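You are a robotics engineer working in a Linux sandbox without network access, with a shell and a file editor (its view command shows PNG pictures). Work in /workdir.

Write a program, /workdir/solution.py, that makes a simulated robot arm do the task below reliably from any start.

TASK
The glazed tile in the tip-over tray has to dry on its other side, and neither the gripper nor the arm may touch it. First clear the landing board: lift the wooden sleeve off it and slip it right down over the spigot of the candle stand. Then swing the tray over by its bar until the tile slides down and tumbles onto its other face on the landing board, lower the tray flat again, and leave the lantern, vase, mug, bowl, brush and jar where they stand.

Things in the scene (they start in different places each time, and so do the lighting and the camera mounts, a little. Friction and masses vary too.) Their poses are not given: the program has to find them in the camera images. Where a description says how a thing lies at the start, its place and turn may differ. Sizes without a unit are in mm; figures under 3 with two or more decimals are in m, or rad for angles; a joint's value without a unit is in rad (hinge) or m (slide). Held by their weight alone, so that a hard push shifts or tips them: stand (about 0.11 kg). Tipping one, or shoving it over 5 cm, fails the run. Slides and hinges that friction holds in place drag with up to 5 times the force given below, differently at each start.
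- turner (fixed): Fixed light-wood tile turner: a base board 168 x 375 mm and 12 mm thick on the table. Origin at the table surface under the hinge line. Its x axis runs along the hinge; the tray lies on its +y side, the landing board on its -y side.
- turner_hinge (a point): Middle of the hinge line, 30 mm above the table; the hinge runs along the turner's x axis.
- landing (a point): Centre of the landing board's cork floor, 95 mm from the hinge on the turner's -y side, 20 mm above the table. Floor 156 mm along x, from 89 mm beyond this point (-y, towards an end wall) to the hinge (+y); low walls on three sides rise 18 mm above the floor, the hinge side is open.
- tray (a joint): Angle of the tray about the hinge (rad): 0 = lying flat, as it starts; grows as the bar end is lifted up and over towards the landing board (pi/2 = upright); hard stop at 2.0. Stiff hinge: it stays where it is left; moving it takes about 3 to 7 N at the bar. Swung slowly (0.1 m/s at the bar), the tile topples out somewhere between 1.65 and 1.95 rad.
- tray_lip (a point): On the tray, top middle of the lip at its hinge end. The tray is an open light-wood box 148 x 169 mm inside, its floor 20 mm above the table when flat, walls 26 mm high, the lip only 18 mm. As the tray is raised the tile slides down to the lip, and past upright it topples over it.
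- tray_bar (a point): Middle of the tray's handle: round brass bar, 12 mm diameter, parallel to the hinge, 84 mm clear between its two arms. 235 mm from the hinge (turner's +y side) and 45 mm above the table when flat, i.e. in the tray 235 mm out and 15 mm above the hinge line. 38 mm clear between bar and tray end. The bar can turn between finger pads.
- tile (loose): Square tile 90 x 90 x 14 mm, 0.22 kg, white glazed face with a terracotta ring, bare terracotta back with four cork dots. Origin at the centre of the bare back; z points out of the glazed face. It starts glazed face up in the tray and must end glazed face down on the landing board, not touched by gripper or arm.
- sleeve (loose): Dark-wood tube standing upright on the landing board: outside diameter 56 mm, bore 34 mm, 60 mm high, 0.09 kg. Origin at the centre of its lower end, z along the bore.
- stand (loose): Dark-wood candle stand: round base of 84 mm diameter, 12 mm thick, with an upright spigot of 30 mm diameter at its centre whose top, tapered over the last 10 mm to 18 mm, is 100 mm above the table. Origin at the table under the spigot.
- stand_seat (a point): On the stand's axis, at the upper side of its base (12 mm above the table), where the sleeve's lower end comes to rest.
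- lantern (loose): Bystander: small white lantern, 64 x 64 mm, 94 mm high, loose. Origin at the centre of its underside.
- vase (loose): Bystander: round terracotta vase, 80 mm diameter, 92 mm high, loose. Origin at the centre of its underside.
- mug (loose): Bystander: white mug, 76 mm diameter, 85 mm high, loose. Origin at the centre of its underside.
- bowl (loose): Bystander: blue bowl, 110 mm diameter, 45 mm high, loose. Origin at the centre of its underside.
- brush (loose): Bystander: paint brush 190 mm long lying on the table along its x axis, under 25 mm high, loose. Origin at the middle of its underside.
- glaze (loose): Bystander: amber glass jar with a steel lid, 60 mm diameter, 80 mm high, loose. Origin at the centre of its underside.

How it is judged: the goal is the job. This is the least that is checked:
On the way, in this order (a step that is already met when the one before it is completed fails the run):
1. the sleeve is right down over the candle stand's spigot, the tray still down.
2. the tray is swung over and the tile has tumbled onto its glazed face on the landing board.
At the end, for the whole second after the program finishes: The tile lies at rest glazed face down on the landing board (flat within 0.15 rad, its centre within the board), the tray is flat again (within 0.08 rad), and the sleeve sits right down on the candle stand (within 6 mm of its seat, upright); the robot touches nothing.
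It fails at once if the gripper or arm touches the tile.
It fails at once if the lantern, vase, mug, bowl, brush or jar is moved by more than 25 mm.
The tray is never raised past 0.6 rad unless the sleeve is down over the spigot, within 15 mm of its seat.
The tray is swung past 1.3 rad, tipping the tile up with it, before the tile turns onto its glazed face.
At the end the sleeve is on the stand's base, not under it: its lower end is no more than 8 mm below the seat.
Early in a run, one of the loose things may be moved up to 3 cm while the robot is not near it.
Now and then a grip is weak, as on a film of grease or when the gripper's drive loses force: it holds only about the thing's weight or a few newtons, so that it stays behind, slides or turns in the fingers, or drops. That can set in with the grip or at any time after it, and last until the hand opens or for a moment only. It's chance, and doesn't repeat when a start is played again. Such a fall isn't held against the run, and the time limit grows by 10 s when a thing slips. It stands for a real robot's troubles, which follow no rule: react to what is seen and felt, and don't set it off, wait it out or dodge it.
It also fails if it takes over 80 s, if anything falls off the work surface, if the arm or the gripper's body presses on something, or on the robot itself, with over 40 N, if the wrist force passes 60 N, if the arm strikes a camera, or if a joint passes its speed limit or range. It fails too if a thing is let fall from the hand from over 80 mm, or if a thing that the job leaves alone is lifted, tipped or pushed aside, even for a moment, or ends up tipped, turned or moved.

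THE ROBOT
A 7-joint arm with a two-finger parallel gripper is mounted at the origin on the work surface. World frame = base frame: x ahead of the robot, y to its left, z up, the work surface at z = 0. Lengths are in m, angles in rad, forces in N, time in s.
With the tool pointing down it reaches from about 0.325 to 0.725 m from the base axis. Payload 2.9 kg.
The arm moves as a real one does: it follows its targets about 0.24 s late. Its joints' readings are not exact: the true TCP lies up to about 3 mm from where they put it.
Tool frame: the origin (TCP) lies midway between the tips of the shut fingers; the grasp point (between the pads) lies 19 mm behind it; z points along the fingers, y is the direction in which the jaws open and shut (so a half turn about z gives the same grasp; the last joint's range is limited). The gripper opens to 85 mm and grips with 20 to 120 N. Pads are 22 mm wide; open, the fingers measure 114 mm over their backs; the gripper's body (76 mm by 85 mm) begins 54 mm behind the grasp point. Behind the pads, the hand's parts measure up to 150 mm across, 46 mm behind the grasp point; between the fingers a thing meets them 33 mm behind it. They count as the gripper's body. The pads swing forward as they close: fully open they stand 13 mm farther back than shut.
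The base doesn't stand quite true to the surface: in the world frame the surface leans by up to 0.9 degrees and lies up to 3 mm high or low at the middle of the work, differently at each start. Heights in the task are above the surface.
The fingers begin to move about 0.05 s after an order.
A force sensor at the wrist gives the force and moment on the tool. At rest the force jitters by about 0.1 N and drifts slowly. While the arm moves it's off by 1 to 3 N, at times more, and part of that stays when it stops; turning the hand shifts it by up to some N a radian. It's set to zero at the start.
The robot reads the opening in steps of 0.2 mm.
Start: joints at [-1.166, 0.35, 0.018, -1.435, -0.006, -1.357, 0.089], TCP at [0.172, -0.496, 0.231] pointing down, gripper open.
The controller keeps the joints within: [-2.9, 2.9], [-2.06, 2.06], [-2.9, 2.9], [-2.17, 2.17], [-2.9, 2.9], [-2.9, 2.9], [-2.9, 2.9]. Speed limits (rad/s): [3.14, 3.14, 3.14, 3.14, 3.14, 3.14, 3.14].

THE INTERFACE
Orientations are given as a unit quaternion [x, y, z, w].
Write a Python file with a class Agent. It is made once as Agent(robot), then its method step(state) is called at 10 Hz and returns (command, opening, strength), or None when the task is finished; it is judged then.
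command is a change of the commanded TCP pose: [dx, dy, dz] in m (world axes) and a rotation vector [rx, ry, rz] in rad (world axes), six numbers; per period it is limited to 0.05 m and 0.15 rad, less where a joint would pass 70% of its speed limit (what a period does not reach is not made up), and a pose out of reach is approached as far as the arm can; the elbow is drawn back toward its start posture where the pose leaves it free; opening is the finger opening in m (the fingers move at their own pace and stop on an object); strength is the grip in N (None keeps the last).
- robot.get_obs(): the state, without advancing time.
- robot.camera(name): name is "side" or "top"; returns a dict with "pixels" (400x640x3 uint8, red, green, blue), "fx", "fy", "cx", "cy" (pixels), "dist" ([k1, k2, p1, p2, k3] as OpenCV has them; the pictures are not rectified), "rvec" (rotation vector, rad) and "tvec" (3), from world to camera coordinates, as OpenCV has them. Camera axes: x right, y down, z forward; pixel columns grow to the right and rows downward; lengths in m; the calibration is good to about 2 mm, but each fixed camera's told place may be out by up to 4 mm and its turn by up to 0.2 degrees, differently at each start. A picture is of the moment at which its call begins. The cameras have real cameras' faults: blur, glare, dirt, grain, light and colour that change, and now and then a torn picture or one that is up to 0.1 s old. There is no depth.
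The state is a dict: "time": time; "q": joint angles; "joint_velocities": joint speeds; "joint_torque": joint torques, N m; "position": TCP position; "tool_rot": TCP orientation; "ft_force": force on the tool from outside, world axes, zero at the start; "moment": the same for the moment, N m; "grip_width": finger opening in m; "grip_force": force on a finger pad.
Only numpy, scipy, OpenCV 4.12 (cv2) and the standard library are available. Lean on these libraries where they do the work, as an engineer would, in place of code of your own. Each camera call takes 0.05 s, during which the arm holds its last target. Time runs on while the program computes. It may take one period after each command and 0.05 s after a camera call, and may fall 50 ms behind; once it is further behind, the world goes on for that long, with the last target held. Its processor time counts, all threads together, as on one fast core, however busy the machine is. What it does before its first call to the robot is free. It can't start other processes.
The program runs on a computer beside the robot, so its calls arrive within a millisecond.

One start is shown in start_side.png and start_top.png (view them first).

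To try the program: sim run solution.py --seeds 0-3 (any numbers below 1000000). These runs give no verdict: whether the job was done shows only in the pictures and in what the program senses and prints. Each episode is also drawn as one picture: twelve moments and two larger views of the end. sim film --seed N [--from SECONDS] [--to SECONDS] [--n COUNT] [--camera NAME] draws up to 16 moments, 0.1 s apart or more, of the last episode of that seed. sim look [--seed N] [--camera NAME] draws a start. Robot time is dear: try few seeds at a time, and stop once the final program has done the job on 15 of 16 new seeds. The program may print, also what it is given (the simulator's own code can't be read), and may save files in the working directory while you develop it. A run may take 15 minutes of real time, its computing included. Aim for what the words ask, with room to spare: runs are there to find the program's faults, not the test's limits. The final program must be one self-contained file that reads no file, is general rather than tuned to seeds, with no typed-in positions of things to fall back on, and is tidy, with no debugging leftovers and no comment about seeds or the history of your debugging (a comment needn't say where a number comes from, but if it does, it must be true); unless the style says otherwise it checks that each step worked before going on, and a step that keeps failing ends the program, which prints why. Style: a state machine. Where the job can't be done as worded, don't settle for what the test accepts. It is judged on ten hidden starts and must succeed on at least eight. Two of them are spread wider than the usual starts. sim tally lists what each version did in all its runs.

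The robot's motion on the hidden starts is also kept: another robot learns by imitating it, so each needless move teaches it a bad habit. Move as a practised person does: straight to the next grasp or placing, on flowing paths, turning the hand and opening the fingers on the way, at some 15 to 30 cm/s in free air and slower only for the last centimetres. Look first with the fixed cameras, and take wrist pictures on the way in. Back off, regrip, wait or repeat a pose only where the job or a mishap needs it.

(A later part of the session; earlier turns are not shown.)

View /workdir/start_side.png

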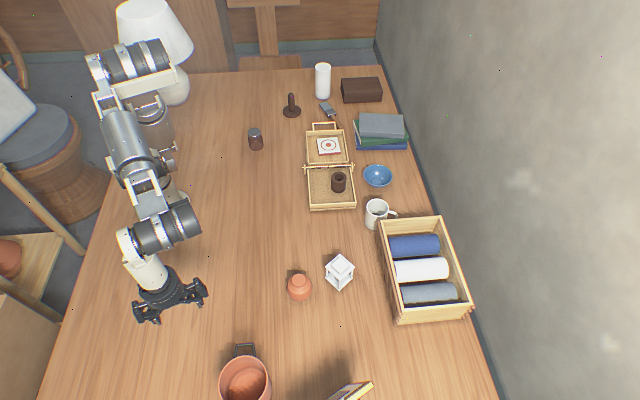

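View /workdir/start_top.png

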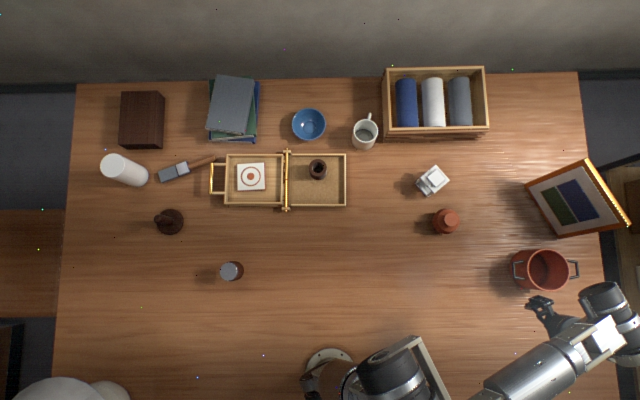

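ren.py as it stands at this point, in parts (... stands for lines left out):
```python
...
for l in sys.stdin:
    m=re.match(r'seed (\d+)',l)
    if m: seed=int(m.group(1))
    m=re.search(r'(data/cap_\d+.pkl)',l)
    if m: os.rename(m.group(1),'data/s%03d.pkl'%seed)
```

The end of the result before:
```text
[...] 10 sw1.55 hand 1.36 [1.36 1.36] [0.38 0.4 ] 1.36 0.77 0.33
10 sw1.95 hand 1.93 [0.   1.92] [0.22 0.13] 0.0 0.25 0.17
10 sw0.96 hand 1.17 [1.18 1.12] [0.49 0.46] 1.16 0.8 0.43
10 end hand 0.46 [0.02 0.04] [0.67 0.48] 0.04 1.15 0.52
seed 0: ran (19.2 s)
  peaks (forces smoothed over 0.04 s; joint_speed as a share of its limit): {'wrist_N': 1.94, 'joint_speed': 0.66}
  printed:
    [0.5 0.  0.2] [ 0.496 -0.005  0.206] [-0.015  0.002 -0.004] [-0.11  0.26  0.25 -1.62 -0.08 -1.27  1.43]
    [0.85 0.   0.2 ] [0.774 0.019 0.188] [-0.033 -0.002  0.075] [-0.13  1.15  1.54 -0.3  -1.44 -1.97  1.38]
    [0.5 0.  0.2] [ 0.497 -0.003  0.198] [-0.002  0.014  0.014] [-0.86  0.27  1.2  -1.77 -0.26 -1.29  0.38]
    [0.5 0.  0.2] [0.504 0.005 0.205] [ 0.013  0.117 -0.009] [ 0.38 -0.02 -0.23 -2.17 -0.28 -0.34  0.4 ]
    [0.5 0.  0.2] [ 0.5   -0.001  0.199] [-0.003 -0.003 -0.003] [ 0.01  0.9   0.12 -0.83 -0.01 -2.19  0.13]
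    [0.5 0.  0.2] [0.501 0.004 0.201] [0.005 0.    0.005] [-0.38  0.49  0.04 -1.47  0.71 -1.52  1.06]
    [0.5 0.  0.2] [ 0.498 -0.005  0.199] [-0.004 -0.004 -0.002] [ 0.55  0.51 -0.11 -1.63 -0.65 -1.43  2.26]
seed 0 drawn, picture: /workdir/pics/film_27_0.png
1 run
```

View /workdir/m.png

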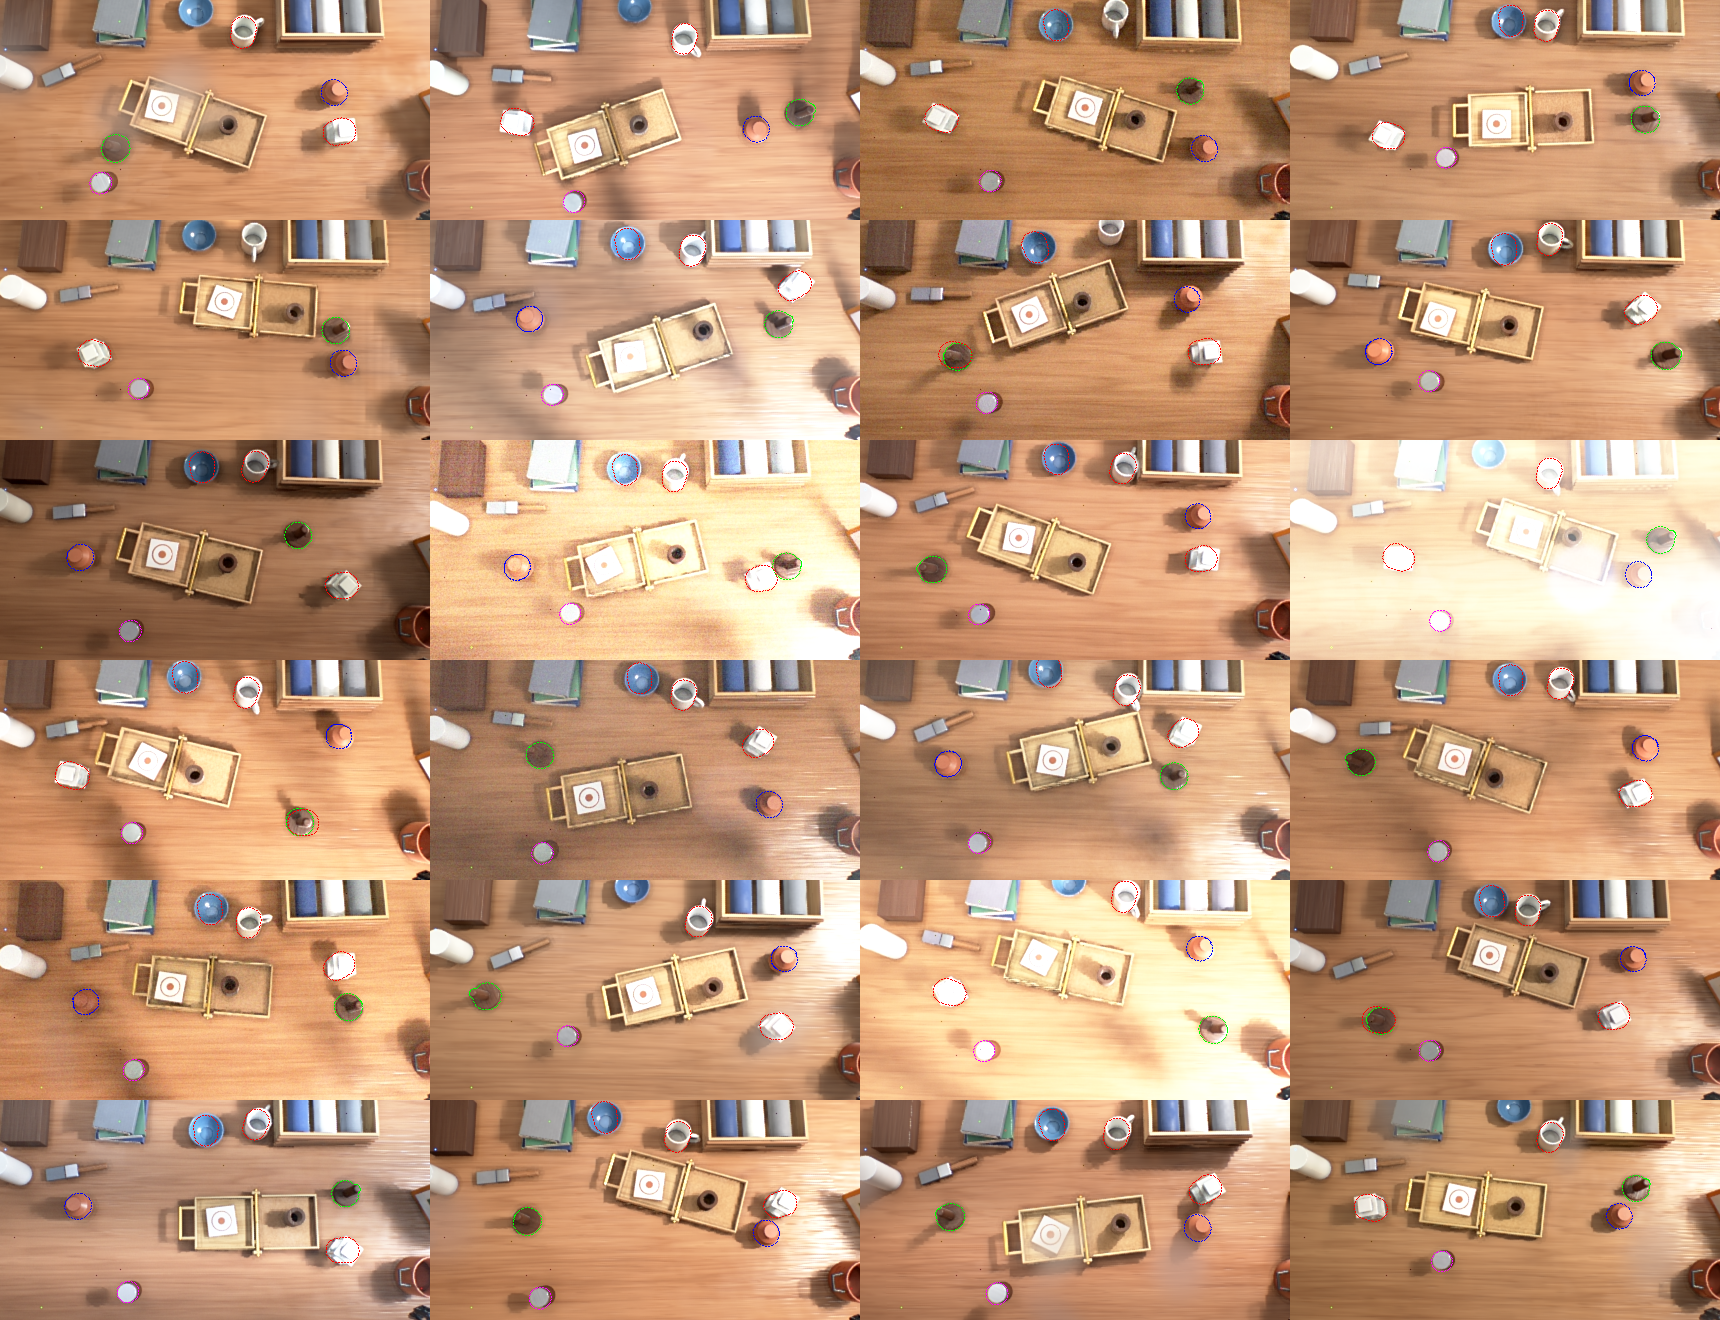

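```bash
cd /workdir; cat > solution.py <<'E'
"""Slip the sleeve over the candle stand, then turn the tile over with the tip-over tray.

Things are found by fitting their outlines to the pictures of both fixed cameras.
The job is a state machine (class Agent): each state is a generator that yields once
per control period and returns the name of the next state.
A hand pose is (x, y, z, jaw, lean): the TCP, the bearing of the line along which the
jaws shut, and the hand's tilt about that line (0 = pointing down).
"""
from collections import Counter

import cv2
import numpy as np
from scipy.spatial.transform import Rotation

cv2.setNumThreads(1)

DT = 0.1
UP = np.array([0.0, 0.0, 1.0])
LEVEL = np.array([1.0, 1.0, 0.0])
CAMERAS = ("top", "side")

# Round things, as stacks of cones (z0, r0, z1, r1).
SLEEVE = [(0, 0.028, 0.060, 0.028)]
STAND = [(0, 0.042, 0.012, 0.042), (0.012, 0.015, 0.090, 0.015), (0.090, 0.015, 0.100, 0.009)]
SEATED = STAND + [(0.012, 0.028, 0.072, 0.028)]
VASE = [(0, 0.027, 0.040, 0.040), (0.040, 0.040, 0.075, 0.026), (0.075, 0.020, 0.092, 0.020)]
LANTERN = [(0, 0.038, 0.075, 0.038), (0.075, 0.025, 0.094, 0.020)]  # also matches the mug
JAR_LID = [(0.072, 0.030, 0.080, 0.030)]
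SLEEVE_RADIUS, SLEEVE_LENGTH = 0.028, 0.060
SEAT_Z, SPIGOT_Z = 0.012, 0.100

# The turner, in its own frame; the lines are its pale rims, arms and rods.
HINGE = np.array([0.0, 0.0, 0.030])
BAR = np.array([0.0, 0.235, 0.015])  # from the hinge, tray flat
FLOOR_Z, TILE_TOP_Z, TILE_HALF = 0.020, 0.034, 0.045
LANDING = np.array([0.0, -0.095, FLOOR_Z])
TRAY_LINES = [((-0.077, 0.188, 0.046), (0.077, 0.188, 0.046)), ((-0.042, 0.235, 0.047), (0.042, 0.235, 0.047))]
BOARD_LINES = [((-0.081, -0.187, 0.038), (0.081, -0.187, 0.038)), ((-0.1, 0, 0.032), (0.1, 0, 0.032))]
for side in (-1, 1):
    TRAY_LINES += [((side * 0.077, 0.016, 0.046), (side * 0.077, 0.188, 0.046)),
                   ((side * 0.046, 0.195, 0.048), (side * 0.046, 0.230, 0.048))]
    BOARD_LINES += [((side * 0.081, -0.020, 0.038), (side * 0.081, -0.187, 0.038))]
TIPPED, HARD_STOP, FLAT = 1.96, 2.0, 0.055

# The hand.
PAD_BACK = 0.019      # grasp point behind the TCP
SENSOR_BACK = 0.186   # force sensor behind the TCP
WRIST_BACK = 0.35     # wrist joints behind the TCP, roughly
WIDE, OFF_SLEEVE, ON_SLEEVE, OFF_BAR = 0.085, 0.072, 0.040, 0.034
SLEEVE_GRIP, BAR_GRIP = 50.0, 60.0
SLEEVE_BITE = 0.020   # TCP below the sleeve's top; any deeper and the spigot meets the palm

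# Motion.
CRUISE, ACCEL, TURN_RATE = 0.28, 0.7, 1.1
CLEAR_Z = 0.140       # lowest point of hand or sleeve when crossing the table
MAX_VISITS = 5        # a state entered more often than this ends the program

# Plan of the part of the table that is searched.
CELL = 0.005
PLAN = np.stack(np.meshgrid(np.arange(0.15, 0.85, CELL), np.arange(-0.68, 0.68, CELL), [0.0],
                            indexing="ij"), -1)[:, :, 0]


class Failure(Exception):
    """The job can't go on; the message says why."""


# ---------------------------------------------------------------- geometry

def norm(v):
    return np.linalg.norm(v, axis=-1)


def unit(v):
    return v / np.maximum(norm(v), 1e-9)[..., None]


def limited(v, most):
    return v * min(1.0, most / max(norm(v), 1e-9))


def heading(angle):
    return np.array([np.cos(angle), np.sin(angle), 0.0])


def bearing(p):
    return np.arctan2(p[1], p[0])


def turned(axis, angle):
    return Rotation.from_euler(axis, angle).as_matrix()


def hand_frame(jaw, lean):
    """Tool axes as columns. A positive lean puts the wrist on the side heading(jaw - 90 deg)."""
    down = np.array([[0.0, -1, 0], [-1, 0, 0], [0, 0, -1]])
    return turned("z", jaw) @ turned("x", lean) @ down


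def grid(half, step):
    """Square grid of level shifts."""
    a = np.arange(-round(half / step), round(half / step) + 1) * step
    return np.stack(np.meshgrid(a, a, [0.0], indexing="ij"), -1).reshape(-1, 3)


def box(x, y, z):
    return np.stack(np.meshgrid(x, y, z), -1).reshape(-1, 3)


def cones(shape, origin, axis=UP):
    """A round thing as a list of convex point clouds."""
    a = unit(np.cross(axis, heading(0) if abs(axis[2]) > 0.5 else UP))
    angles = np.linspace(0, 2 * np.pi, 32, endpoint=False)
    ring = np.outer(np.cos(angles), a) + np.outer(np.sin(angles), np.cross(axis, a))
    return [origin + np.vstack([z0 * axis + r0 * ring, z1 * axis + r1 * ring]) for z0, r0, z1, r1 in shape]


def along(lines, step=0.008):
    """Points along lines, and the lines' directions there."""
    points, directions = [], []
    for a, b in np.array(lines):
        n = max(int(norm(b - a) / step), 2)
        points.append(a + np.outer((np.arange(n) + 0.5) / n, b - a))
        directions.append(np.tile(unit(b - a), (n, 1)))
    return np.vstack(points), np.vstack(directions)


def timed_path(points, speeds, end_speed=0.0, corner=0.07):
    """Round the corners of a polyline, with a top speed for each leg; return times and positions."""
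    points = np.array(points)
    pieces, caps, start = [], [], points[0]
    for i, speed in enumerate(speeds):
        knot = enter = leave = points[i + 1]
        if i + 2 < len(points):
            enter = knot + limited(0.6 * (points[i] - knot), corner)
            leave = knot + limited(0.4 * (points[i + 2] - knot), corner)
        u = np.linspace(0, 1, 40)[:, None]
        pieces += [start + u * (enter - start), (1 - u) ** 2 * enter + 2 * u * (1 - u) * knot + u ** 2 * leave]
        caps += [np.full(40, speed), np.linspace(speed, speeds[min(i + 1, len(speeds) - 1)], 40)]
        start = leave
    path, v = np.vstack(pieces), np.concatenate(caps)
    keep = np.r_[True, norm(np.diff(path, axis=0)) > 1e-6]
    path, v = path[keep], v[keep]
    if len(path) < 3:
        return np.array([0.0, DT]), points[[0, -1]]
    steps = np.diff(path, axis=0)
    ds = norm(steps)
    bend = 2 * norm(np.diff(unit(steps), axis=0)) / (ds[1:] + ds[:-1])
    v[1:-1] = np.minimum(v[1:-1], np.maximum(np.sqrt(1.5 * ACCEL / (bend + 1e-6)), 0.05))
    v[0], v[-1] = 0.0, end_speed
    for i in range(1, len(v)):
        v[i] = min(v[i], np.sqrt(v[i - 1] ** 2 + 2 * ACCEL * ds[i - 1]))
    for i in range(len(v) - 2, -1, -1):
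        v[i] = min(v[i], np.sqrt(v[i + 1] ** 2 + 2 * ACCEL * ds[i]))
    return np.r_[0, np.cumsum(2 * ds / (v[1:] + v[:-1]))], path


# ---------------------------------------------------------------- vision

def sample(image, uv):
    return cv2.remap(image, uv.astype(np.float32), None, cv2.INTER_LINEAR, borderMode=cv2.BORDER_REPLICATE)


class View:
    """A calibrated picture. Tints are mixes of log colour, so that their edges don't depend on the light."""

    TINTS = {"dark": (-0.5, -0.5, 0), "pale": (-0.5, 1.5, 0), "white": (-1.5, 0, 1.5), "red": (3, -3, 0)}

    def __init__(self, name, frames, bias):
        cal = frames[0]
        self.name, self.bias = name, bias
        self.rot = cv2.Rodrigues(np.asarray(cal["rvec"], float))[0]
        self.eye = -self.rot.T @ np.asarray(cal["tvec"], float)
        self.focal, self.centre = np.array([cal["fx"], cal["fy"]]), np.array([cal["cx"], cal["cy"]])
        self.dist = cal["dist"]
        pixels = cal["pixels"]
        if len(frames) == 3:  # the median drops a torn frame
            a, b, c = (f["pixels"] for f in frames)
            pixels = np.maximum(np.minimum(a, b), np.minimum(np.maximum(a, b), c))
        self.log = cv2.log(cv2.GaussianBlur(pixels.astype(np.float32), (0, 0), 0.7) + 12.0)
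        self.tints = {}

    def tint(self, name):
        if name not in self.tints:
            self.tints[name] = cv2.transform(self.log, np.array([self.TINTS[name]], np.float32))
        return self.tints[name]

    def project(self, points):
        p = (points + self.bias - self.eye) @ self.rot.T
        x, y = p[..., 0] / p[..., 2], p[..., 1] / p[..., 2]
        k1, k2, p1, p2, k3 = self.dist
        r = x * x + y * y
        k = 1 + r * (k1 + r * (k2 + r * k3))
        u = x * k + 2 * p1 * x * y + p2 * (r + 2 * x * x)
        v = y * k + 2 * p2 * x * y + p1 * (r + 2 * y * y)
        return np.stack([u, v], -1) * self.focal + self.centre

    def plan(self, tint, z):
        """The picture laid onto PLAN at height z."""
        return sample(self.tint(tint), self.project(PLAN + z * UP))

    def outline(self, parts, screens=()):
        """Pixels and outward normals of the silhouette of convex parts, less what the screens hide."""
        hulls = [cv2.convexHull(self.project(p).astype(np.float32))[:, 0] for p in [*parts, *screens]]
        pixels, normals = [], []
        for hull in hulls[:len(parts)]:
            loop = np.vstack([hull, hull[:1]])
            s = np.r_[0, np.cumsum(norm(np.diff(loop, axis=0)))]
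            at = np.linspace(0, s[-1], max(int(s[-1] / 1.5), 8), endpoint=False)
            uv = np.stack([np.interp(at, s, loop[:, k]) for k in (0, 1)], -1)
            n = unit(np.roll(uv, -1, 0) - np.roll(uv, 1, 0))[:, ::-1] * [1, -1]
            free = [all(h is hull or cv2.pointPolygonTest(h, tuple(p), False) < 0 for h in hulls)
                    for p in uv + 0.5 * n]
            pixels.append(uv[free])
            normals.append(n[free])
        return np.vstack(pixels), np.vstack(normals)

    def edge_scores(self, tint, parts, shifts, screens=(), reach=1.6):
        """For each shift of a thing, how well (-1 to 1) the tint falls off across its outline."""
        uv, n = self.outline(parts, screens)
        if len(uv) < 12:
            return np.zeros(len(shifts), np.float32)
        image, middle = self.tint(tint), parts[0].mean(0)
        at = (uv + (self.project(middle + shifts) - self.project(middle))[:, None]).astype(np.float32)
        n = (reach * n).astype(np.float32)
        t = n[:, ::-1] * np.float32([-1, 1])
        across = sample(image, at - n) - sample(image, at + n)
        lengthwise = sample(image, at - t) - sample(image, at + t)
        return (across / (np.abs(across) + 2 * np.abs(lengthwise) + 0.12)).mean(1)

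    def fit(self, tint, parts, half, screens=()):
        """Best level shift of a thing within +-half, and its score."""
        shift = np.zeros(3)
        for shifts, reach in ((grid(half, 0.003), 1.6), (grid(0.0025, 0.0005), 1.2)):
            scores = self.edge_scores(tint, [p + shift for p in parts], shifts, screens, reach)
            shift = shift + shifts[scores.argmax()]
        return shift, scores.max()

    def ridge_scores(self, points, directions, shifts=np.zeros((1, 3))):
        """For each shift of some lines, how well (-1 to 1) they lie on pale ridges."""
        image, uv = self.tint("pale"), self.project(points)
        n = 2.2 * unit(self.project(points + 1e-3 * directions) - uv)[:, ::-1] * [-1, 1]
        slopes = np.stack([self.project(points + 1e-3 * e) - uv for e in np.eye(3)]) * 1e3
        at = uv + np.tensordot(shifts, slopes, 1)
        ridge = sample(image, at) - 0.5 * (sample(image, at + n) + sample(image, at - n))
        return (ridge / (np.abs(ridge) + 0.25)).mean(1)


def fuse(views, places, spread):
    """One place from each camera's, by least squares that leave the table's height a little free."""
    rows, values = [UP / 0.0025], [0.0]
    for view, place in zip(views, places):
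        ray = place - view.eye
        slant = -ray[:2] / ray[2]
        for k in (0, 1):
            weight = 1 / (spread * (1 + slant[k] ** 2))
            rows.append((np.eye(3)[k] + slant[k] * UP) * weight)
            values.append(place[k] * weight)
    solution = np.linalg.lstsq(np.array(rows), np.array(values), rcond=None)[0]
    return np.r_[solution[:2], places[0][2]]


def blob_map(views, tint, z, radius):
    """Over PLAN, how much the cameras agree on a tinted blob at height z."""
    sigma, total = 0.55 * radius / CELL, 0
    for view in views:
        f = view.plan(tint, z)
        total = total + np.tanh(5 * (cv2.GaussianBlur(f, (0, 0), sigma) - cv2.GaussianBlur(f, (0, 0), 2.5 * sigma)))
    return cv2.GaussianBlur(total, (0, 0), 1.5)


def peaks(strength):
    """Places of a map's local maxima that lie around the robot's reach, strongest first."""
    radius = norm(PLAN)
    top = (strength == cv2.dilate(strength, np.ones((9, 9)))) & (strength > 0) & (radius > 0.28) & (radius < 0.83)
    return PLAN[top][np.argsort(-strength[top])]


def match(views, tint, parts, half=0.021):
    """Score and level shift of the best match of a thing in all views at once."""
    shifts = grid(half, 0.003)
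    n = round(np.sqrt(len(shifts)))
    scores = sum(cv2.dilate(v.edge_scores(tint, parts, shifts).reshape(n, n), np.ones((3, 3))) for v in views)
    scores = cv2.GaussianBlur(scores, (3, 3), 0) / len(views)
    return scores.max(), shifts[scores.argmax()]


def matches(views, tint, shape, places, half=0.021):
    """(score, place) of an upright round thing near each of the places, best first."""
    found = [match(views, tint, cones(shape, p), half) for p in places]
    return sorted(((score, p + shift) for (score, shift), p in zip(found, places)), key=lambda m: -m[0])


class Thing:
    """A dark round thing, with how each camera sees it, so that either one alone can follow it."""

    def __init__(self, views, shape, place, axis=UP):
        self.shape, self.axis = shape, axis
        fits = [v.fit("dark", cones(shape, place, axis), 0.009) for v in views]
        self.place = fuse(views, [place + shift for shift, _ in fits], 0.0015)
        self.offset = {v.name: place + shift - self.place for v, (shift, _) in zip(views, fits)}
        self.least = {v.name: max(0.3, 0.65 * score) for v, (_, score) in zip(views, fits)}

    def parts(self, view):
        return cones(self.shape, self.place + self.offset[view.name], self.axis)

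    def shift_in(self, view, screens):
        """How far the thing has moved, or None if this view doesn't show it well."""
        parts = self.parts(view)
        if len(view.outline(parts, screens)[0]) < 0.45 * len(view.outline(parts)[0]):
            return None
        shift, score = view.fit("dark", parts, 0.036, screens)
        return shift if score > self.least[view.name] else None


class Turner:
    """The turner's pose, and what can be seen of its tray and the tile."""

    def __init__(self):
        self.origin, self.yaw, self.rot = None, None, None
        self.templates = {}
        points = along(TRAY_LINES + BOARD_LINES, 0.002)[0]
        for yaw in np.radians(np.arange(-75, 76, 3)):
            cells = np.round((points @ turned("z", yaw).T)[:, :2] / CELL).astype(int) + 52
            template = np.zeros((105, 105), np.float32)
            template[tuple(cells.T)] = 1
            self.templates[yaw] = cv2.GaussianBlur(template, (0, 0), 0.7) / template.sum()

    def locate(self, views):
        """Find the turner; return how far from it each camera sees it."""
        ridges = 0
        for view in views:
            f = view.plan("pale", 0.042)
            f = f - cv2.GaussianBlur(f, (0, 0), 2)
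            ridges = ridges + np.clip(f / (np.sqrt(cv2.GaussianBlur(f * f, (0, 0), 14)) + 0.01), -1.5, 1.5)
        maps = {yaw: cv2.filter2D(ridges, -1, t, borderType=cv2.BORDER_CONSTANT) for yaw, t in self.templates.items()}
        yaw = max(maps, key=lambda a: maps[a].max())
        origin = PLAN.reshape(-1, 3)[maps[yaw].argmax()]
        origins, yaws, scores = zip(*(self.refine(view, origin, yaw) for view in views))
        if np.mean(scores) < 0.3 or norm(origins[0] - origins[1]) > 0.02:
            return None
        self.origin, self.yaw = fuse(views, origins, 0.0027), np.mean(yaws)
        self.rot = turned("z", self.yaw)
        return [o - self.origin for o in origins]

    @staticmethod
    def refine(view, origin, yaw):
        points, directions = along(TRAY_LINES + BOARD_LINES)
        for shifts, turn in ((grid(0.012, 0.002), 0.02), (grid(0.002, 0.0005), 0.005)):
            yaws = yaw + turn * np.arange(-3, 4)
            scores = np.array([view.ridge_scores(points @ r.T + origin, directions @ r.T, shifts)
                               for r in turned("z", yaws)])
            i, j = np.unravel_index(scores.argmax(), scores.shape)
            yaw, origin = yaws[i], origin + shifts[j]
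        return origin, yaw, scores.max()

    def world(self, p):
        return p @ self.rot.T + self.origin

    def local(self, p):
        return (p - self.origin) @ self.rot

    def covers(self, p, margin=0.0):
        q = self.local(p)
        return (np.abs(q[..., 0]) < 0.084 + margin) & (np.abs(q[..., 1]) < 0.19 + margin)

    def bar(self, angle):
        return self.world(HINGE + turned("x", angle) @ BAR)

    def tangent(self, angle):
        return self.rot @ unit(np.cross(heading(0), turned("x", angle) @ BAR))

    def angle_at(self, p):
        """The tray's angle when the bar is at p."""
        q = self.local(p) - HINGE
        return np.arctan2(q[2], q[1]) - np.arctan2(BAR[2], BAR[1])

    def tray_angle(self, views, near):
        points, directions = along(TRAY_LINES)
        angles = np.arange(max(near - 0.45, 0), min(near + 0.45, HARD_STOP) + 0.005, 0.01)
        scores = [sum(v.ridge_scores(self.world((points - HINGE) @ r.T + HINGE), directions @ (self.rot @ r).T)[0]
                      for v in views) for r in turned("x", angles)]
        return angles[np.argmax(scores)]

    def tile(self, views, tint, y):
        """Score and place of the best tile-sized square of a tint about a point of the centre line."""
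        square = box((-TILE_HALF, TILE_HALF), (-TILE_HALF, TILE_HALF), [TILE_TOP_Z])
        score, shift = max((match(views, tint, [self.world(square @ r.T + [0, y, 0])], 0.045)
                            for r in turned("z", np.radians(np.arange(0, 90, 9)))), key=lambda m: m[0])
        return score, self.world(np.array([0, y, 0])) + shift

    def tile_landed(self, views):
        """Whether the tile's terracotta back shows on the landing board."""
        return self.tile(views, "red", LANDING[1])[0] > 0.36


# ---------------------------------------------------------------- the arm

class Arm:
    """The commanded pose and grip, and what the robot senses."""

    def __init__(self, state):
        self.sense(state)
        self.sent_place, self.sent_frame = self.place.copy(), self.frame
        self.pose = np.r_[self.place, bearing(-self.frame[:, 1]), 0.0]
        self.opening, self.strength = WIDE, SLEEVE_GRIP

    def sense(self, state):
        self.time = state["time"]
        self.place = np.array(state["position"])
        self.frame = Rotation.from_quat(state["tool_rot"]).as_matrix()
        self.force, self.moment = np.array(state["ft_force"]), np.array(state["moment"])
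        self.width = state["grip_width"]

    def command(self):
        move = limited(self.pose[:3] - self.sent_place, 0.05)
        turn = limited(Rotation.from_matrix(hand_frame(*self.pose[3:]) @ self.sent_frame.T).as_rotvec(), 0.15)
        self.sent_place = self.sent_place + move
        self.sent_frame = Rotation.from_rotvec(turn).as_matrix() @ self.sent_frame
        return np.r_[move, turn], self.opening, self.strength

    def make_up(self, axes=np.ones(3)):
        """Make up part of what the arm, free and at rest along the axes, lacks of its commanded pose."""
        self.sent_place = self.sent_place + 0.2 * axes * (self.place - self.pose[:3])
        error = Rotation.from_matrix(self.frame @ hand_frame(*self.pose[3:]).T).as_rotvec()
        self.sent_frame = Rotation.from_rotvec(0.2 * error).as_matrix() @ self.sent_frame

    def halt(self):
        self.pose[:3] = self.place

    def screens(self):
        """Fingers and body as convex parts that hide what is behind them."""
        half = self.width / 2
        parts = [box((-0.014, 0.014), (s * half, s * (half + 0.02)), (0, -0.06)) for s in (-1, 1)]
        parts.append(box((-0.04, 0.04), (-0.065, 0.065), (-0.06, -0.14)))
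        parts.append(box((-0.04, 0.04), (-0.04, 0.04), (-0.14, -WRIST_BACK)))
        return [p @ self.frame.T + self.place for p in parts]

    def follow(self, points, speeds, turn=None, trim=None, end_speed=0.0):
        """Step along a path, yielding the level distance left to its end.

        turn is the (jaw, lean) to take on the way; trim() says how far the goal has moved meanwhile.
        """
        times, path = timed_path([self.pose[:3], *points], speeds, end_speed)
        turn_from = self.pose[3:].copy()
        turn_by = np.zeros(2) if turn is None else np.array(turn) - turn_from
        high = times[path[:, 2] >= min(CLEAR_Z - 0.02, path[:, 2].max())]
        turn_start, turn_span = high[0], max(0.9 * (high[-1] - high[0]), DT)
        extra = max(1.5 * norm(turn_by) / TURN_RATE - turn_span, 0.0) if norm(turn_by) > 0.02 else 0.0
        times = times + extra * np.clip((times - turn_start) / turn_span, 0, 1)
        clock, last, offset = 0.0, self.time - DT, np.zeros(3)
        while clock < times[-1]:
            clock, last = clock + min(self.time - last, 1.5 * DT), self.time
            if trim:
                offset = offset + limited(trim() - offset, 0.008)
            u = np.clip((clock - turn_start) / (turn_span + extra), 0, 1)
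            self.pose[:3] = np.array([np.interp(clock, times, c) for c in path.T]) + offset
            self.pose[3:] = turn_from + turn_by * u * u * (3 - 2 * u)
            yield norm((path[-1] + offset - self.place) * LEVEL)

    def route(self, goal, height):
        """Points and speeds that lead up, across at a height, and down, slowly at the last, onto the goal."""
        here = self.pose[:3]
        above = goal * LEVEL + height * UP
        points = [above, goal + min(0.025, 0.5 * (height - goal[2])) * UP, goal]
        if here[2] < height - 0.01 and norm((goal - here) * LEVEL) > 0.02:
            points.insert(0, here * LEVEL + height * UP)
        return points, [CRUISE] * (len(points) - 2) + [0.2, 0.08]

    def settle(self, within):
        """Wait until the arm has caught up with its commanded pose."""
        for tick in range(15):
            if norm(self.place - self.pose[:3]) < within:
                return
            if tick > 4:
                self.make_up()
            yield

    def shut(self, opening, strength):
        self.opening, self.strength = opening, strength
        for tick in range(12):
            before = self.width
            yield
            if tick > 0 and abs(self.width - before) < 0.002:
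                return

    def let_go(self, opening):
        self.opening = opening
        for _ in range(8):
            yield
            if self.width > opening - 0.005:
                return


# ---------------------------------------------------------------- the job

class Agent:
    def __init__(self, robot):
        self.robot = robot
        self.arm = None
        self.turner = Turner()
        self.bias = {name: np.zeros(3) for name in CAMERAS}
        self.sleeve = self.stand = None
        self.bystanders = []
        self.dark_at_start = None
        self.foot = None          # the held sleeve's lower end, in the tool frame
        self.nudge = np.zeros(3)  # where the spigot was felt, from where it is seen
        self.tray_angle = 0.0
        self.give = np.zeros(3)   # where the hinge is felt, from where it is seen
        self.rest_force = None    # the force reading before the bar is gripped
        self.tipped = False
        self.states = {
            "survey": self.survey, "pick sleeve": self.pick_sleeve, "carry sleeve": self.carry_sleeve,
            "thread sleeve": self.thread_sleeve, "find sleeve": self.find_sleeve,
            "grip bar": self.grip_bar, "swing tray": self.swing_tray, "lower tray": self.lower_tray,
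            "find bar": self.find_bar, "inspect": self.inspect,
        }
        self.machine = self.run()

    def step(self, state):
        if self.arm is None:
            self.arm = Arm(state)
        self.arm.sense(state)
        try:
            next(self.machine)
        except StopIteration:
            return None
        return self.arm.command()

    def run(self):
        state, visits = "survey", Counter()
        try:
            while state != "done":
                visits[state] += 1
                if visits[state] > MAX_VISITS:
                    raise Failure(f"'{state}' keeps failing")
                print(f"{self.arm.time:5.1f} s  {state}")
                state = yield from self.states[state]()
            print(f"{self.arm.time:5.1f} s  done")
        except Failure as why:
            print(f"{self.arm.time:5.1f} s  stopped: {why}")

    # ---- looking

    def look(self, name, frames=1):
        return View(name, [self.robot.camera(name) for _ in range(frames)], self.bias[name])

    def look_both(self, frames=1):
        return [self.look(name, frames) for name in CAMERAS]

    def track(self, thing, camera, screens=()):
        """Follow a thing that may have been moved; a move counts if a second picture bears it out."""
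        screens = [*self.arm.screens(), *screens]
        shift = thing.shift_in(self.look(camera), screens)
        if shift is None:
            return False
        if norm(shift) < 0.003:
            thing.place = thing.place + 0.3 * shift
            return True
        again = thing.shift_in(self.look(camera), screens)
        if again is None or norm(again - shift) > 0.003:
            return False
        thing.place = thing.place + (shift + again) / 2
        return True

    def off_turner(self, places):
        return places[~self.turner.covers(places, 0.02)]

    def find_bystanders(self, views):
        self.bystanders = []
        for tint, shape, z, count in (("red", VASE, 0.045, 1), ("white", LANTERN, 0.045, 4), ("white", JAR_LID, 0.08, 1)):
            places = self.off_turner(peaks(blob_map(views, tint, z, shape[0][3])))
            places = places[norm(places - self.stand.place) > 0.06][:8]
            self.bystanders += [p for score, p in matches(views, tint, shape, places)[:count] if score > 0.3]

    def fallen_sleeve(self, views):
        """The sleeve, upright or lying, wherever something dark has turned up; None if it isn't seen."""
        dark = blob_map(views, "dark", 0.035, SLEEVE_RADIUS)
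        on_landing = self.turner.covers(PLAN) & (self.turner.local(PLAN)[..., 1] < 0)
        best = (0.36, None, None)
        for place in peaks(dark - np.where(on_landing, 0, np.maximum(self.dark_at_start, 0)))[:4]:
            floors = [0.0]
            if self.turner.covers(place):
                floors = [FLOOR_Z, TILE_TOP_Z] if self.turner.local(place)[1] > 0 else [FLOOR_Z]
            for floor in floors:
                centre = place + (floor + SLEEVE_RADIUS) * UP
                lying = [(centre - SLEEVE_LENGTH / 2 * a, a) for a in map(heading, np.radians(np.arange(0, 180, 10)))]
                for origin, axis in [(place + floor * UP, UP), *lying]:
                    score, shift = match(views, "dark", cones(SLEEVE, origin, axis))
                    if score > best[0]:
                        best = (score, origin + shift, axis)
        return None if best[1] is None else Thing(views, SLEEVE, best[1], best[2])

    # ---- choosing how to hold the hand

    def awkwardness(self, place, jaw, lean, obstacles):
        """Cost of a hand pose: its nearness to obstacles and to the arm's limits."""
        to_wrist = -hand_frame(jaw, lean)[:, 2] * LEVEL
        spots = [(s * 0.045 * heading(jaw), 0.02) for s in (-1, 0, 1)]
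        spots += [(d * to_wrist, 0.04) for d in (0.07, 0.14) if lean]
        room = min((norm((o - place - spot) * LEVEL) - r - 0.045 for o in obstacles for spot, r in spots), default=1)
        wrist = place * LEVEL + WRIST_BACK * to_wrist
        twist = abs(bearing(wrist) + np.pi / 2 - jaw)
        return (150 * max(0.012 - room, 0) + 20 * max(twist - (2.0 if lean else 2.4), 0)
                + 60 * max(abs(norm(wrist) - 0.55) - 0.2, 0))

    def plan_grasp(self):
        """TCP, (jaw, lean) and the sleeve's lower-end-to-be for gripping the sleeve as it stands or lies."""
        sleeve, obstacles = self.sleeve, [*self.bystanders, self.stand.place]
        if sleeve.axis[2] > 0.5:
            jaw = min(np.arange(-0.6, 2.6, 0.05),
                      key=lambda j: self.awkwardness(sleeve.place, j, 0, obstacles) + 0.5 * abs(j - 0.2)
                      + self.awkwardness(self.stand.place, j, 0, self.bystanders))
            return sleeve.place + (SLEEVE_LENGTH - SLEEVE_BITE) * UP, (jaw, 0.0), sleeve.place
        # A lying sleeve is gripped aslant, so that a quarter turn about the jaws stands it up.
        centre = sleeve.place + SLEEVE_LENGTH / 2 * sleeve.axis
        turns = [(bearing(sleeve.axis) + (k + 0.5) * np.pi, s * np.pi / 4) for k in range(-2, 2) for s in (-1, 1)]
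        turn = min(turns, key=lambda t: self.awkwardness(centre, *t, obstacles) + 0.3 * abs(t[0] - self.arm.pose[3]))
        fingers = hand_frame(*turn)[:, 2]
        near_end = unit(-fingers * LEVEL)
        tcp = centre + 0.018 * near_end + 0.008 * UP + PAD_BACK * fingers
        return tcp, turn, centre - SLEEVE_LENGTH / 2 * near_end

    def plan_threading(self):
        """(jaw, lean) that holds the sleeve upright over the stand, turned as little as there is room for."""
        jaw, lean = self.arm.pose[3], -self.arm.pose[4]
        jaws = jaw + np.arange(-60, 61) * 0.05
        return min(jaws, key=lambda j: self.awkwardness(self.stand.place, j, lean, self.bystanders)
                   + abs(j - jaw)), lean

    # ---- feeling

    def holds_sleeve(self):
        return 0.046 < self.arm.width < 0.064

    def holds_bar(self):
        return 0.006 < self.arm.width < 0.018

    def sleeve_foot(self):
        return self.arm.place + self.arm.frame @ self.foot

    def held_sleeve(self):
        return cones([(-0.003, 0.032, 0.063, 0.032)], self.sleeve_foot())

    def contact_offset(self, force, moment):
        """Level offset from the sleeve's axis of the point at which its lower end is pushed up."""
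        lever = self.arm.frame @ (self.foot + SENSOR_BACK * UP)
        moment = moment - np.cross(lever, force)
        return np.array([-moment[1], moment[0], 0.0]) / force[2]

    # ---- states: the sleeve

    def survey(self):
        """Find the turner, the sleeve, the stand and the bystanders."""
        for _ in range(3):
            views = self.look_both(3)
            biases = self.turner.locate(views)
            if biases is not None:
                break
            yield
        else:
            raise Failure("the turner is not seen")
        for view, bias in zip(views, biases):
            view.bias = self.bias[view.name] = view.bias + bias
        sleeve = matches(views, "dark", SLEEVE, [self.turner.world(LANDING)], 0.075)[0]
        stand = matches(views, "dark", STAND, self.off_turner(peaks(blob_map(views, "dark", 0.01, 0.042)))[:14])[0]
        if min(sleeve[0], stand[0]) < 0.3:
            print("the sleeve or the stand is not seen clearly")
            yield
            return "survey"
        self.sleeve, self.stand = Thing(views, SLEEVE, sleeve[1]), Thing(views, STAND, stand[1])
        self.find_bystanders(views)
        self.dark_at_start = blob_map(views, "dark", 0.035, SLEEVE_RADIUS)
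        return "pick sleeve"

    def pick_sleeve(self):
        arm, sleeve = self.arm, self.sleeve
        tcp, turn, foot = self.plan_grasp()
        seen = sleeve.place
        looks = [(0.32, "top"), (0.24, "side"), (0.06, "side")]
        arm.opening = WIDE
        rest = arm.force[2]
        for left in arm.follow(*arm.route(tcp, max(CLEAR_Z + 0.01, tcp[2] + 0.06)), turn, lambda: sleeve.place - seen):
            if arm.force[2] - rest > 10:
                print("the fingers met something on the way to the sleeve")
                return "find sleeve"
            if looks and left < looks[0][0] and arm.place[2] > tcp[2] + 0.06:
                self.track(sleeve, looks.pop(0)[1])
            yield
        arm.pose[:3] = tcp + sleeve.place - seen
        yield from arm.settle(0.005)
        yield from arm.shut(ON_SLEEVE, SLEEVE_GRIP)
        if not self.holds_sleeve():
            print("the fingers missed the sleeve")
            return "find sleeve"
        # The jaws have centred the sleeve: how far it slid shows the cameras' error along them.
        view = self.look("side")
        shifts = np.outer(np.linspace(-0.008, 0.008, 33), heading(turn[0]))
        scores = view.edge_scores("dark", sleeve.parts(view), shifts, arm.screens(), 1.2)
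        slid = shifts[scores.argmax()] if scores.max() > 0.3 else np.zeros(3)
        self.foot = arm.frame.T @ (foot + sleeve.place - seen + slid - arm.place)
        self.nudge = np.zeros(3)
        return "carry sleeve"

    def carry_sleeve(self):
        arm, stand = self.arm, self.stand
        turn = self.plan_threading()
        seen = stand.place
        hover = seen + (SPIGOT_Z + 0.016) * UP - hand_frame(*turn) @ self.foot
        height = hover[2] + CLEAR_Z - SPIGOT_Z - 0.016
        points = [arm.pose[:3] * LEVEL + height * UP, hover * LEVEL + height * UP, hover]
        looks = [(0.30, "top"), (0.16, "side"), (0.12, "top"), (0.05, "side")]
        for left in arm.follow(points, [0.2, CRUISE, 0.07], turn, lambda: stand.place - seen, end_speed=0.04):
            if not self.holds_sleeve():
                print("the sleeve slipped out of the fingers")
                return "find sleeve"
            if looks and left < looks[0][0]:
                self.track(stand, looks.pop(0)[1], self.held_sleeve())
            yield
        for _, camera in looks[-1:]:
            self.track(stand, camera, self.held_sleeve())
        return "thread sleeve"

    def thread_sleeve(self):
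        """Lower the sleeve over the spigot until it is felt to sit on the base."""
        arm = self.arm
        hang = hand_frame(*arm.pose[3:]) @ self.foot
        aim = (self.stand.place + self.nudge - hang) * LEVEL
        rest_force, rest_moment, waited = arm.force, arm.moment, 0
        while True:
            height, commanded = self.sleeve_foot()[2], arm.pose[2] + hang[2]
            if not self.holds_sleeve():
                print("the sleeve slipped out of the fingers")
                return "find sleeve"
            if arm.force[2] - rest_force[2] > (4 if height < 0.03 else 7) or commanded < SEAT_Z - 0.016:
                break
            arm.pose[:3] += limited(aim - arm.pose[:3] * LEVEL, 0.008)
            if SPIGOT_Z < commanded < SPIGOT_Z + 0.012 and norm(aim - arm.place * LEVEL) > 0.003 and waited < 15:
                waited += 1
                if waited > 5:
                    arm.make_up(LEVEL)
            else:
                arm.pose[2] -= DT * np.interp(commanded, [0.020, 0.040, 0.072, 0.084], [0.025, 0.11, 0.11, 0.04])
            yield
        arm.halt()
        if height < SEAT_Z + 0.012:
            yield from arm.let_go(OFF_SLEEVE)
            return "grip bar"
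        print("the sleeve caught on the spigot")
        felt = self.contact_offset(arm.force - rest_force, arm.moment - rest_moment)
        for _ in arm.follow([arm.pose[:3] * LEVEL + (SPIGOT_Z + 0.016 - hang[2]) * UP], [0.1]):
            yield
        yield from arm.settle(0.005)
        seen = self.stand.place
        self.track(self.stand, "side", self.held_sleeve())
        if norm(self.stand.place - seen) < 0.005:
            self.nudge = self.nudge + limited(0.6 * felt, 0.012)
        return "thread sleeve"

    def find_sleeve(self):
        """After a miss or a slip: look where the sleeve stood, or else draw aside and search the table."""
        arm = self.arm
        lost_at = arm.place
        arm.halt()
        yield from arm.let_go(OFF_SLEEVE if lost_at[2] < SPIGOT_Z and arm.width < OFF_SLEEVE else WIDE)
        here = arm.pose[:3] * LEVEL
        if self.sleeve.axis[2] > 0.5 and norm(here - self.sleeve.place * LEVEL) < 0.05:
            for _ in arm.follow([here + max(CLEAR_Z, lost_at[2]) * UP], [0.2]):
                yield
            yield from arm.settle(0.01)
            if self.track(self.sleeve, "side"):
                return "pick sleeve"
        for side in (-1, 1) if lost_at[1] > -0.1 else (1, -1):
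            rise, front = arm.pose[:3] * LEVEL + 0.2 * UP, 0.45 * heading(side * 0.2) + 0.2 * UP
            lookout = 0.4 * heading(side) + 0.2 * UP
            points = [rise, front, lookout] if abs(bearing(rise) - side) > 1.4 else [rise, lookout]
            for _ in arm.follow(points, [CRUISE] * len(points), (np.pi / 2 + 0.5 * side, 0.0)):
                yield
            yield from arm.settle(0.02)
            earlier = None
            for _ in range(6):
                views = self.look_both(3)
                bare, seated = (matches(views, "dark", s, [self.stand.place], 0.036)[0] for s in (STAND, SEATED))
                if seated[0] > max(bare[0], 0.36):
                    return "grip bar"
                found = self.fallen_sleeve(views)
                if found is None:
                    break
                if found.axis[2] > 0.5 or earlier and norm(found.place - earlier.place) < 0.004:
                    self.sleeve, self.stand = found, Thing(views, STAND, bare[1])
                    return "pick sleeve"
                earlier = found  # a lying sleeve may still be rolling
                yield
        raise Failure("the sleeve is not seen at rest anywhere within reach")

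    # ---- states: the tray

    def bar_tcp(self, angle):
        return self.turner.bar(angle) - PAD_BACK * UP + self.give

    def bar_angle(self):
        return self.turner.angle_at(self.arm.place + PAD_BACK * UP - self.give)

    def grip_bar(self):
        arm = self.arm
        self.give = self.give * LEVEL
        tcp = self.bar_tcp(self.tray_angle)
        near = norm((tcp - arm.place) * LEVEL) < 0.06
        height = max(tcp[2] + 0.05, arm.pose[2] if near else CLEAR_Z)
        rest = arm.force[2]
        for _ in arm.follow(*arm.route(tcp, height), (self.turner.yaw + np.pi / 2, 0.0)):
            if arm.place[2] > SPIGOT_Z + 0.02:
                arm.opening = OFF_BAR
            if arm.force[2] - rest > 10:
                print("the fingers met something on the way to the bar")
                return "find bar"
            yield
        yield from arm.settle(0.006)
        self.rest_force = arm.force
        yield from arm.shut(0.0, BAR_GRIP)
        if not self.holds_bar():
            print("the fingers missed the bar")
            return "find bar"
        self.give = self.give + (arm.place - arm.pose[:3]) * LEVEL
        return "lower tray" if self.tipped else "swing tray"

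    def turn_tray(self, goal, speed_at, stop_from):
        """Lead the bar round the hinge, yielding to sideways force; return whether it is still in hand.

        Past the angle stop_from, a force well above the hinge's drag is the end of the tray's travel.
        """
        arm, angle = self.arm, self.tray_angle
        sign, speed, drag, waited = np.sign(goal - angle), 0.0, None, 0
        while waited < 4:
            force = arm.force - self.rest_force
            if not self.holds_bar() or norm(force) > 45:
                print("the tray resists too hard" if self.holds_bar() else "the bar slipped out of the fingers")
                return False
            self.tray_angle = self.bar_angle()
            tangent = self.turner.tangent(self.tray_angle)
            resistance = -sign * force @ tangent
            if sign * (self.tray_angle - stop_from) < 0:
                drag = resistance if drag is None else 0.7 * drag + 0.3 * resistance
            elif resistance > (12 if drag is None else max(drag, 4)) + 7:
                self.tray_angle = self.bar_angle()
                arm.halt()
                break
            sideways = force - (force @ tangent) * tangent
            self.give = limited(self.give + 7e-5 * (sideways - limited(sideways, 1.5)), 0.025)
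            left = abs(goal - angle) * norm(BAR)
            speed = min(speed + ACCEL * DT, speed_at(angle), left / DT)
            angle += sign * speed * DT / norm(BAR)
            waited += left < 1e-6
            arm.pose[:3] = self.bar_tcp(angle)
            yield
        return True

    def swing_tray(self):
        for goal in (TIPPED, HARD_STOP + 0.04):
            held = yield from self.turn_tray(goal, lambda a: np.interp(a, [1.2, 1.5], [0.16, 0.1]), 1.85)
            if not held:
                return "find bar"
            for _ in range(3):
                if self.turner.tile_landed([self.look("side")]):
                    self.tipped = True
                    return "lower tray"
                yield
        print("the tile is not seen on the landing board; lowering the tray for a clear view")
        self.tipped = True
        return "lower tray"

    def lower_tray(self):
        held = yield from self.turn_tray(-0.05, lambda a: np.interp(a, [0.03, 0.35], [0.04, 0.22]), 0.12)
        return "inspect" if held else "find bar"

    def leave_bar(self):
        """Let go, rise clear of the bar and measure the tray's angle; return the views used."""
        arm = self.arm
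        arm.halt()
        yield from arm.let_go(OFF_BAR)
        clear = max(self.bar_tcp(max(self.tray_angle, 0))[2] + 0.06, arm.pose[2] + 0.01)
        for _ in arm.follow([arm.pose[:3] * LEVEL + clear * UP], [0.2]):
            yield
        yield from arm.settle(0.015)
        views = self.look_both()
        self.tray_angle = self.turner.tray_angle(views, self.tray_angle)
        return views

    def find_bar(self):
        yield from self.leave_bar()
        return "inspect" if self.tipped and self.tray_angle < FLAT else "grip bar"

    def inspect(self):
        views = yield from self.leave_bar()
        if self.tray_angle > FLAT:
            print("the tray is not flat yet")
            return "grip bar"
        if any(self.turner.tile_landed([view]) for view in views):
            return "done"
        if self.turner.tile(views, "white", -LANDING[1])[0] > 0.36:
            print("the tile is still in the tray")
            self.tipped = False
            return "grip bar"
        raise Failure("the tile has left the tray but is not seen face down on the landing board")
E
cat > dbg.py <<'E'

# ---- development wrapper
import pickle as _pk, time as _tm, builtins as _b
_A=Agent; _LOG=[]; _PICS=[]; _TXT=[]
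def print(*a): _TXT.append(' '.join(map(str,a))); _b.print(*a)
np.set_printoptions(precision=1,suppress=True)
_si=Thing.shift_in
def _si2(s,v,sc):
    r=_si(s,v,sc); _TXT.append('   t%.1f track %s %s %s'%(_LOG[-1]['time'],'stand' if s.shape is STAND else 'sleeve',v.name,None if r is None else r[:2]*1e3)); return r
Thing.shift_in=_si2
_tl=Turner.tile
def _tl2(s,v,t,y):
    r=_tl(s,v,t,y); _TXT.append('   tile %s %s %.2f %s'%(t,[x.name for x in v],r[0],s.local(r[1])[:2]*1e3)); return r
Turner.tile=_tl2
_ta=Turner.tray_angle
def _ta2(s,v,n):
    r=_ta(s,v,n); _TXT.append('   tray seen %.2f near %.2f'%(r,n)); return r
Turner.tray_angle=_ta2
class _R:
    def __init__(s,r): s.r=r
    def camera(s,n): c=s.r.camera(n); _PICS.append((_LOG[-1]['time'],n,c)); return c
class Agent(_A):
    def __init__(s,r): super().__init__(_R(r)); s.raw=r; s.t0=None; s.n=0
    def step(s,st):
        _LOG.append(dict(st)); o=super().step(st)
        state=[t for t in _TXT if ' s  ' in t][-1].split(' s  ')[1]
        _LOG[-1].update(pose=s.arm.pose.copy(),state=state,give=s.give.copy(),ang=s.tray_angle,foot=s.foot,stand=s.stand and s.stand.place)
        if o is not None and INJECT: o=INJECT(s,st,state,o)
        if o is None:
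            for n in CAMERAS: s.robot.camera(n)
            n='data/cap_%d.pkl'%_tm.time_ns()
            _pk.dump(dict(log=_LOG,pics=_PICS,txt=_TXT,bias=s.bias,tur=(s.turner.origin,s.turner.yaw),by=s.bystanders),open('/workdir/'+n,'wb')); _b.print(n)
        return o
INJECT=None
E
cat > go.sh <<'E'
#!/bin/bash
# go.sh seeds [inject file]
cat solution.py dbg.py $2 > dev.py
sim run dev.py --seeds $1 > last.txt 2>&1
python3 rep.py
E
cat > rep.py <<'E'
import re,os,pickle,numpy as np
np.set_printoptions(precision=1,suppress=True,linewidth=200)
for l in open('last.txt'):
    m=re.match(r'seed (\d+):',l)
    if m: seed=int(m.group(1))
    m=re.search(r'(data/cap_\d+.pkl)',l)
    if m:
        f='data/r%d.pkl'%seed; os.rename(m.group(1),f); d=pickle.load(open(f,'rb')); L=d['log']
        print('   ',' | '.join(t.strip() for t in d['txt']))
        T=[l for l in L if l['state']=='thread sleeve']
        if T:
            F=np.array([l['ft_force']-T[0]['ft_force'] for l in T]); z=np.array([l['position'][2] for l in T])
            print('    thread: end z %.1f foot'%(z.min()*1e3),T[0]['foot']*1e3,'jaw %.2f'%T[0]['pose'][3],'stand',T[0]['stand'][:2]*100,'Fmax high',abs(F[z>z.min()+.015]).max(0) if (z>z.min()+.015).any() else '','Fmax',abs(F).max(0))
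        for st in('swing tray','lower tray'):
            T=[l for l in L if l['state']==st]
            if T: print('   ',st,'give',T[0]['give']*1e3,T[-1]['give']*1e3,'ang %.2f'%T[-1]['ang'],'Fmax %.0f'%max(np.linalg.norm(l['ft_force']) for l in T),end='')
        print()
    elif l.startswith('seed') or 'peaks' in l or 'rror' in l or 'File' in l: print(l.rstrip().replace("(forces smoothed over 0.04 s; joint_speed as a share of its limit)",""))
E
chmod +x go.sh; ./go.sh 8-11
```

```text
seed 8: ran (22.69 s, 0.09 s of it while the program computed)
  peaks : {'wrist_N': 23.53, 'joint_speed': 0.27}
    0.0 s  survey | 0.0 s  pick sleeve | t1.7 track sleeve top [ 0.  -0.5] | t1.9 track sleeve side [0.  2.5] | t2.6 track sleeve side [ 0.  -0.5] | 4.0 s  carry sleeve | t4.0 track stand top [16.5  2.5] | t4.0 track stand top [16.5  2.5] | t5.4 track stand side [-1.5 -0.5] | t5.5 track stand top None | t5.8 track stand side [-1.5  0. ] | 6.0 s  thread sleeve | 9.0 s  grip bar | 13.0 s  swing tray | tile red ['side'] 0.67 [ -3.4 -65. ] | 16.9 s  lower tray | 20.3 s  inspect | tray seen 0.01 near -0.02 | tile red ['top'] 0.58 [ -1.1 -61.5] | 21.2 s  done
    thread: end z 52.2 foot [ 0.6  1.5 42.6] jaw 0.20 stand [ 58.8 -25.6] Fmax high [1.  2.4 0.9] Fmax [1.4 2.4 6.1]
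    swing tray give [-0.   6.4  0. ] [ 3.6 10.  11.6] ang 1.93 Fmax 23    lower tray give [ 3.9 10.  11.5] [-1.8 11.8 12.1] ang -0.02 Fmax 24
seed 9: ran (23.05 s, 0.15 s of it while the program computed)
  peaks : {'wrist_N': 27.51, 'joint_speed': 0.26}
    0.0 s  survey | 0.0 s  pick sleeve | t1.6 track sleeve top [0.  0.5] | t2.0 track sleeve side [0.  0.5] | t2.6 track sleeve side [ 0.  -0.5] | 3.9 s  carry sleeve | t5.0 track stand top [18.5  8.5] | t5.0 track stand top [18.5  8.5] | t5.5 track stand side [1. 0.] | t5.7 track stand top None | t6.0 track stand side [ 0.5 -0.5] | 6.3 s  thread sleeve | 9.0 s  grip bar | 13.4 s  swing tray | tile red ['side'] 0.70 [ 11.1 -69.7] | 17.3 s  lower tray | 20.6 s  inspect | tray seen 0.00 near -0.03 | tile red ['top'] 0.38 [ 11.6 -51.4] | 21.6 s  done
    thread: end z 53.3 foot [-2.5 -1.3 41.3] jaw 0.20 stand [ 48.2 -42.2] Fmax high [1.4 1.9 1. ] Fmax [1.7 1.9 4.3]
    swing tray give [-1.3  1.   0. ] [ 0.9  4.6 12.2] ang 1.92 Fmax 28    lower tray give [ 1.2  4.6 12.1] [-4.2  5.  10.5] ang -0.03 Fmax 19
seed 10: ran (22.62 s, 0.12 s of it while the program computed)
  peaks : {'wrist_N': 21.4, 'joint_speed': 0.38}
    0.0 s  survey | 0.0 s  pick sleeve | t1.7 track sleeve top [0.5 0. ] | t2.1 track sleeve side [-0.5  0. ] | t2.7 track sleeve side [ 0.  -0.5] | 4.1 s  carry sleeve | t5.5 track stand top None | t6.1 track stand side None | t6.2 track stand top None | t6.5 track stand side [  7.  -22.5] | t6.5 track stand side [  7.5 -20.5] | 6.8 s  thread sleeve | 9.5 s  grip bar | 12.9 s  swing tray | tile red ['side'] 0.70 [  3.8 -68.4] | 16.8 s  lower tray | 20.2 s  inspect | tray seen 0.02 near -0.03 | tile red ['top'] 0.59 [  5.7 -64.6] | 21.1 s  done
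    thread: end z 53.0 foot [ 0.1  1.4 40.5] jaw 0.20 stand [43.  42.7] Fmax high [0.9 0.8 1.3] Fmax [2.4 1.4 8.9]
    swing tray give [0.4 1.9 0. ] [ 7.4  5.6 10.6] ang 1.94 Fmax 21    lower tray give [ 7.5  5.6 10.3] [-0.1  6.   7.9] ang -0.03 Fmax 21
seed 11: ran (23.46 s, 0.21 s of it while the program computed)
  peaks : {'wrist_N': 27.38, 'joint_speed': 0.79}
    0.0 s  survey | 0.0 s  pick sleeve | t1.6 track sleeve top None | t2.0 track sleeve side [0.  0.5] | t2.6 track sleeve side [ -1.  -14.5] | t2.6 track sleeve side [ -2. -14.] | 4.8 s  carry sleeve | t4.8 track stand top None | t6.3 track stand side [-7.5 26.5] | t6.3 track stand side [-7.5 26.5] | t6.5 track stand top None | t6.7 track stand side [-0.5  0. ] | 7.0 s  thread sleeve | 9.9 s  grip bar | 13.8 s  swing tray | tile red ['side'] 0.64 [ -0.2 -66.5] | 17.7 s  lower tray | 21.1 s  inspect | tray seen 0.01 near -0.03 | tile red ['top'] 0.00 [  54.3 -124. ] | tile red ['side'] 0.67 [ -0.2 -66.5] | 22.0 s  done
    thread: end z 48.8 foot [-0.9  1.9 41.8] jaw 0.20 stand [ 53.7 -43.6] Fmax high [1.3 1.9 2.3] Fmax [ 2.4  3.6 16.9]
    swing tray give [1.4 4.1 0. ] [ 1.6 10.  13.2] ang 1.91 Fmax 27    lower tray give [ 1.7 10.  13.1] [-1.2 12.  14. ] ang -0.03 Fmax 16
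seed 8 drawn, picture: /workdir/pics/film_31_8.png
seed 9 drawn, picture: /workdir/pics/film_31_9.png
seed 10 drawn, picture: /workdir/pics/film_31_10.png
seed 11 drawn, picture: /workdir/pics/film_31_11.png
```

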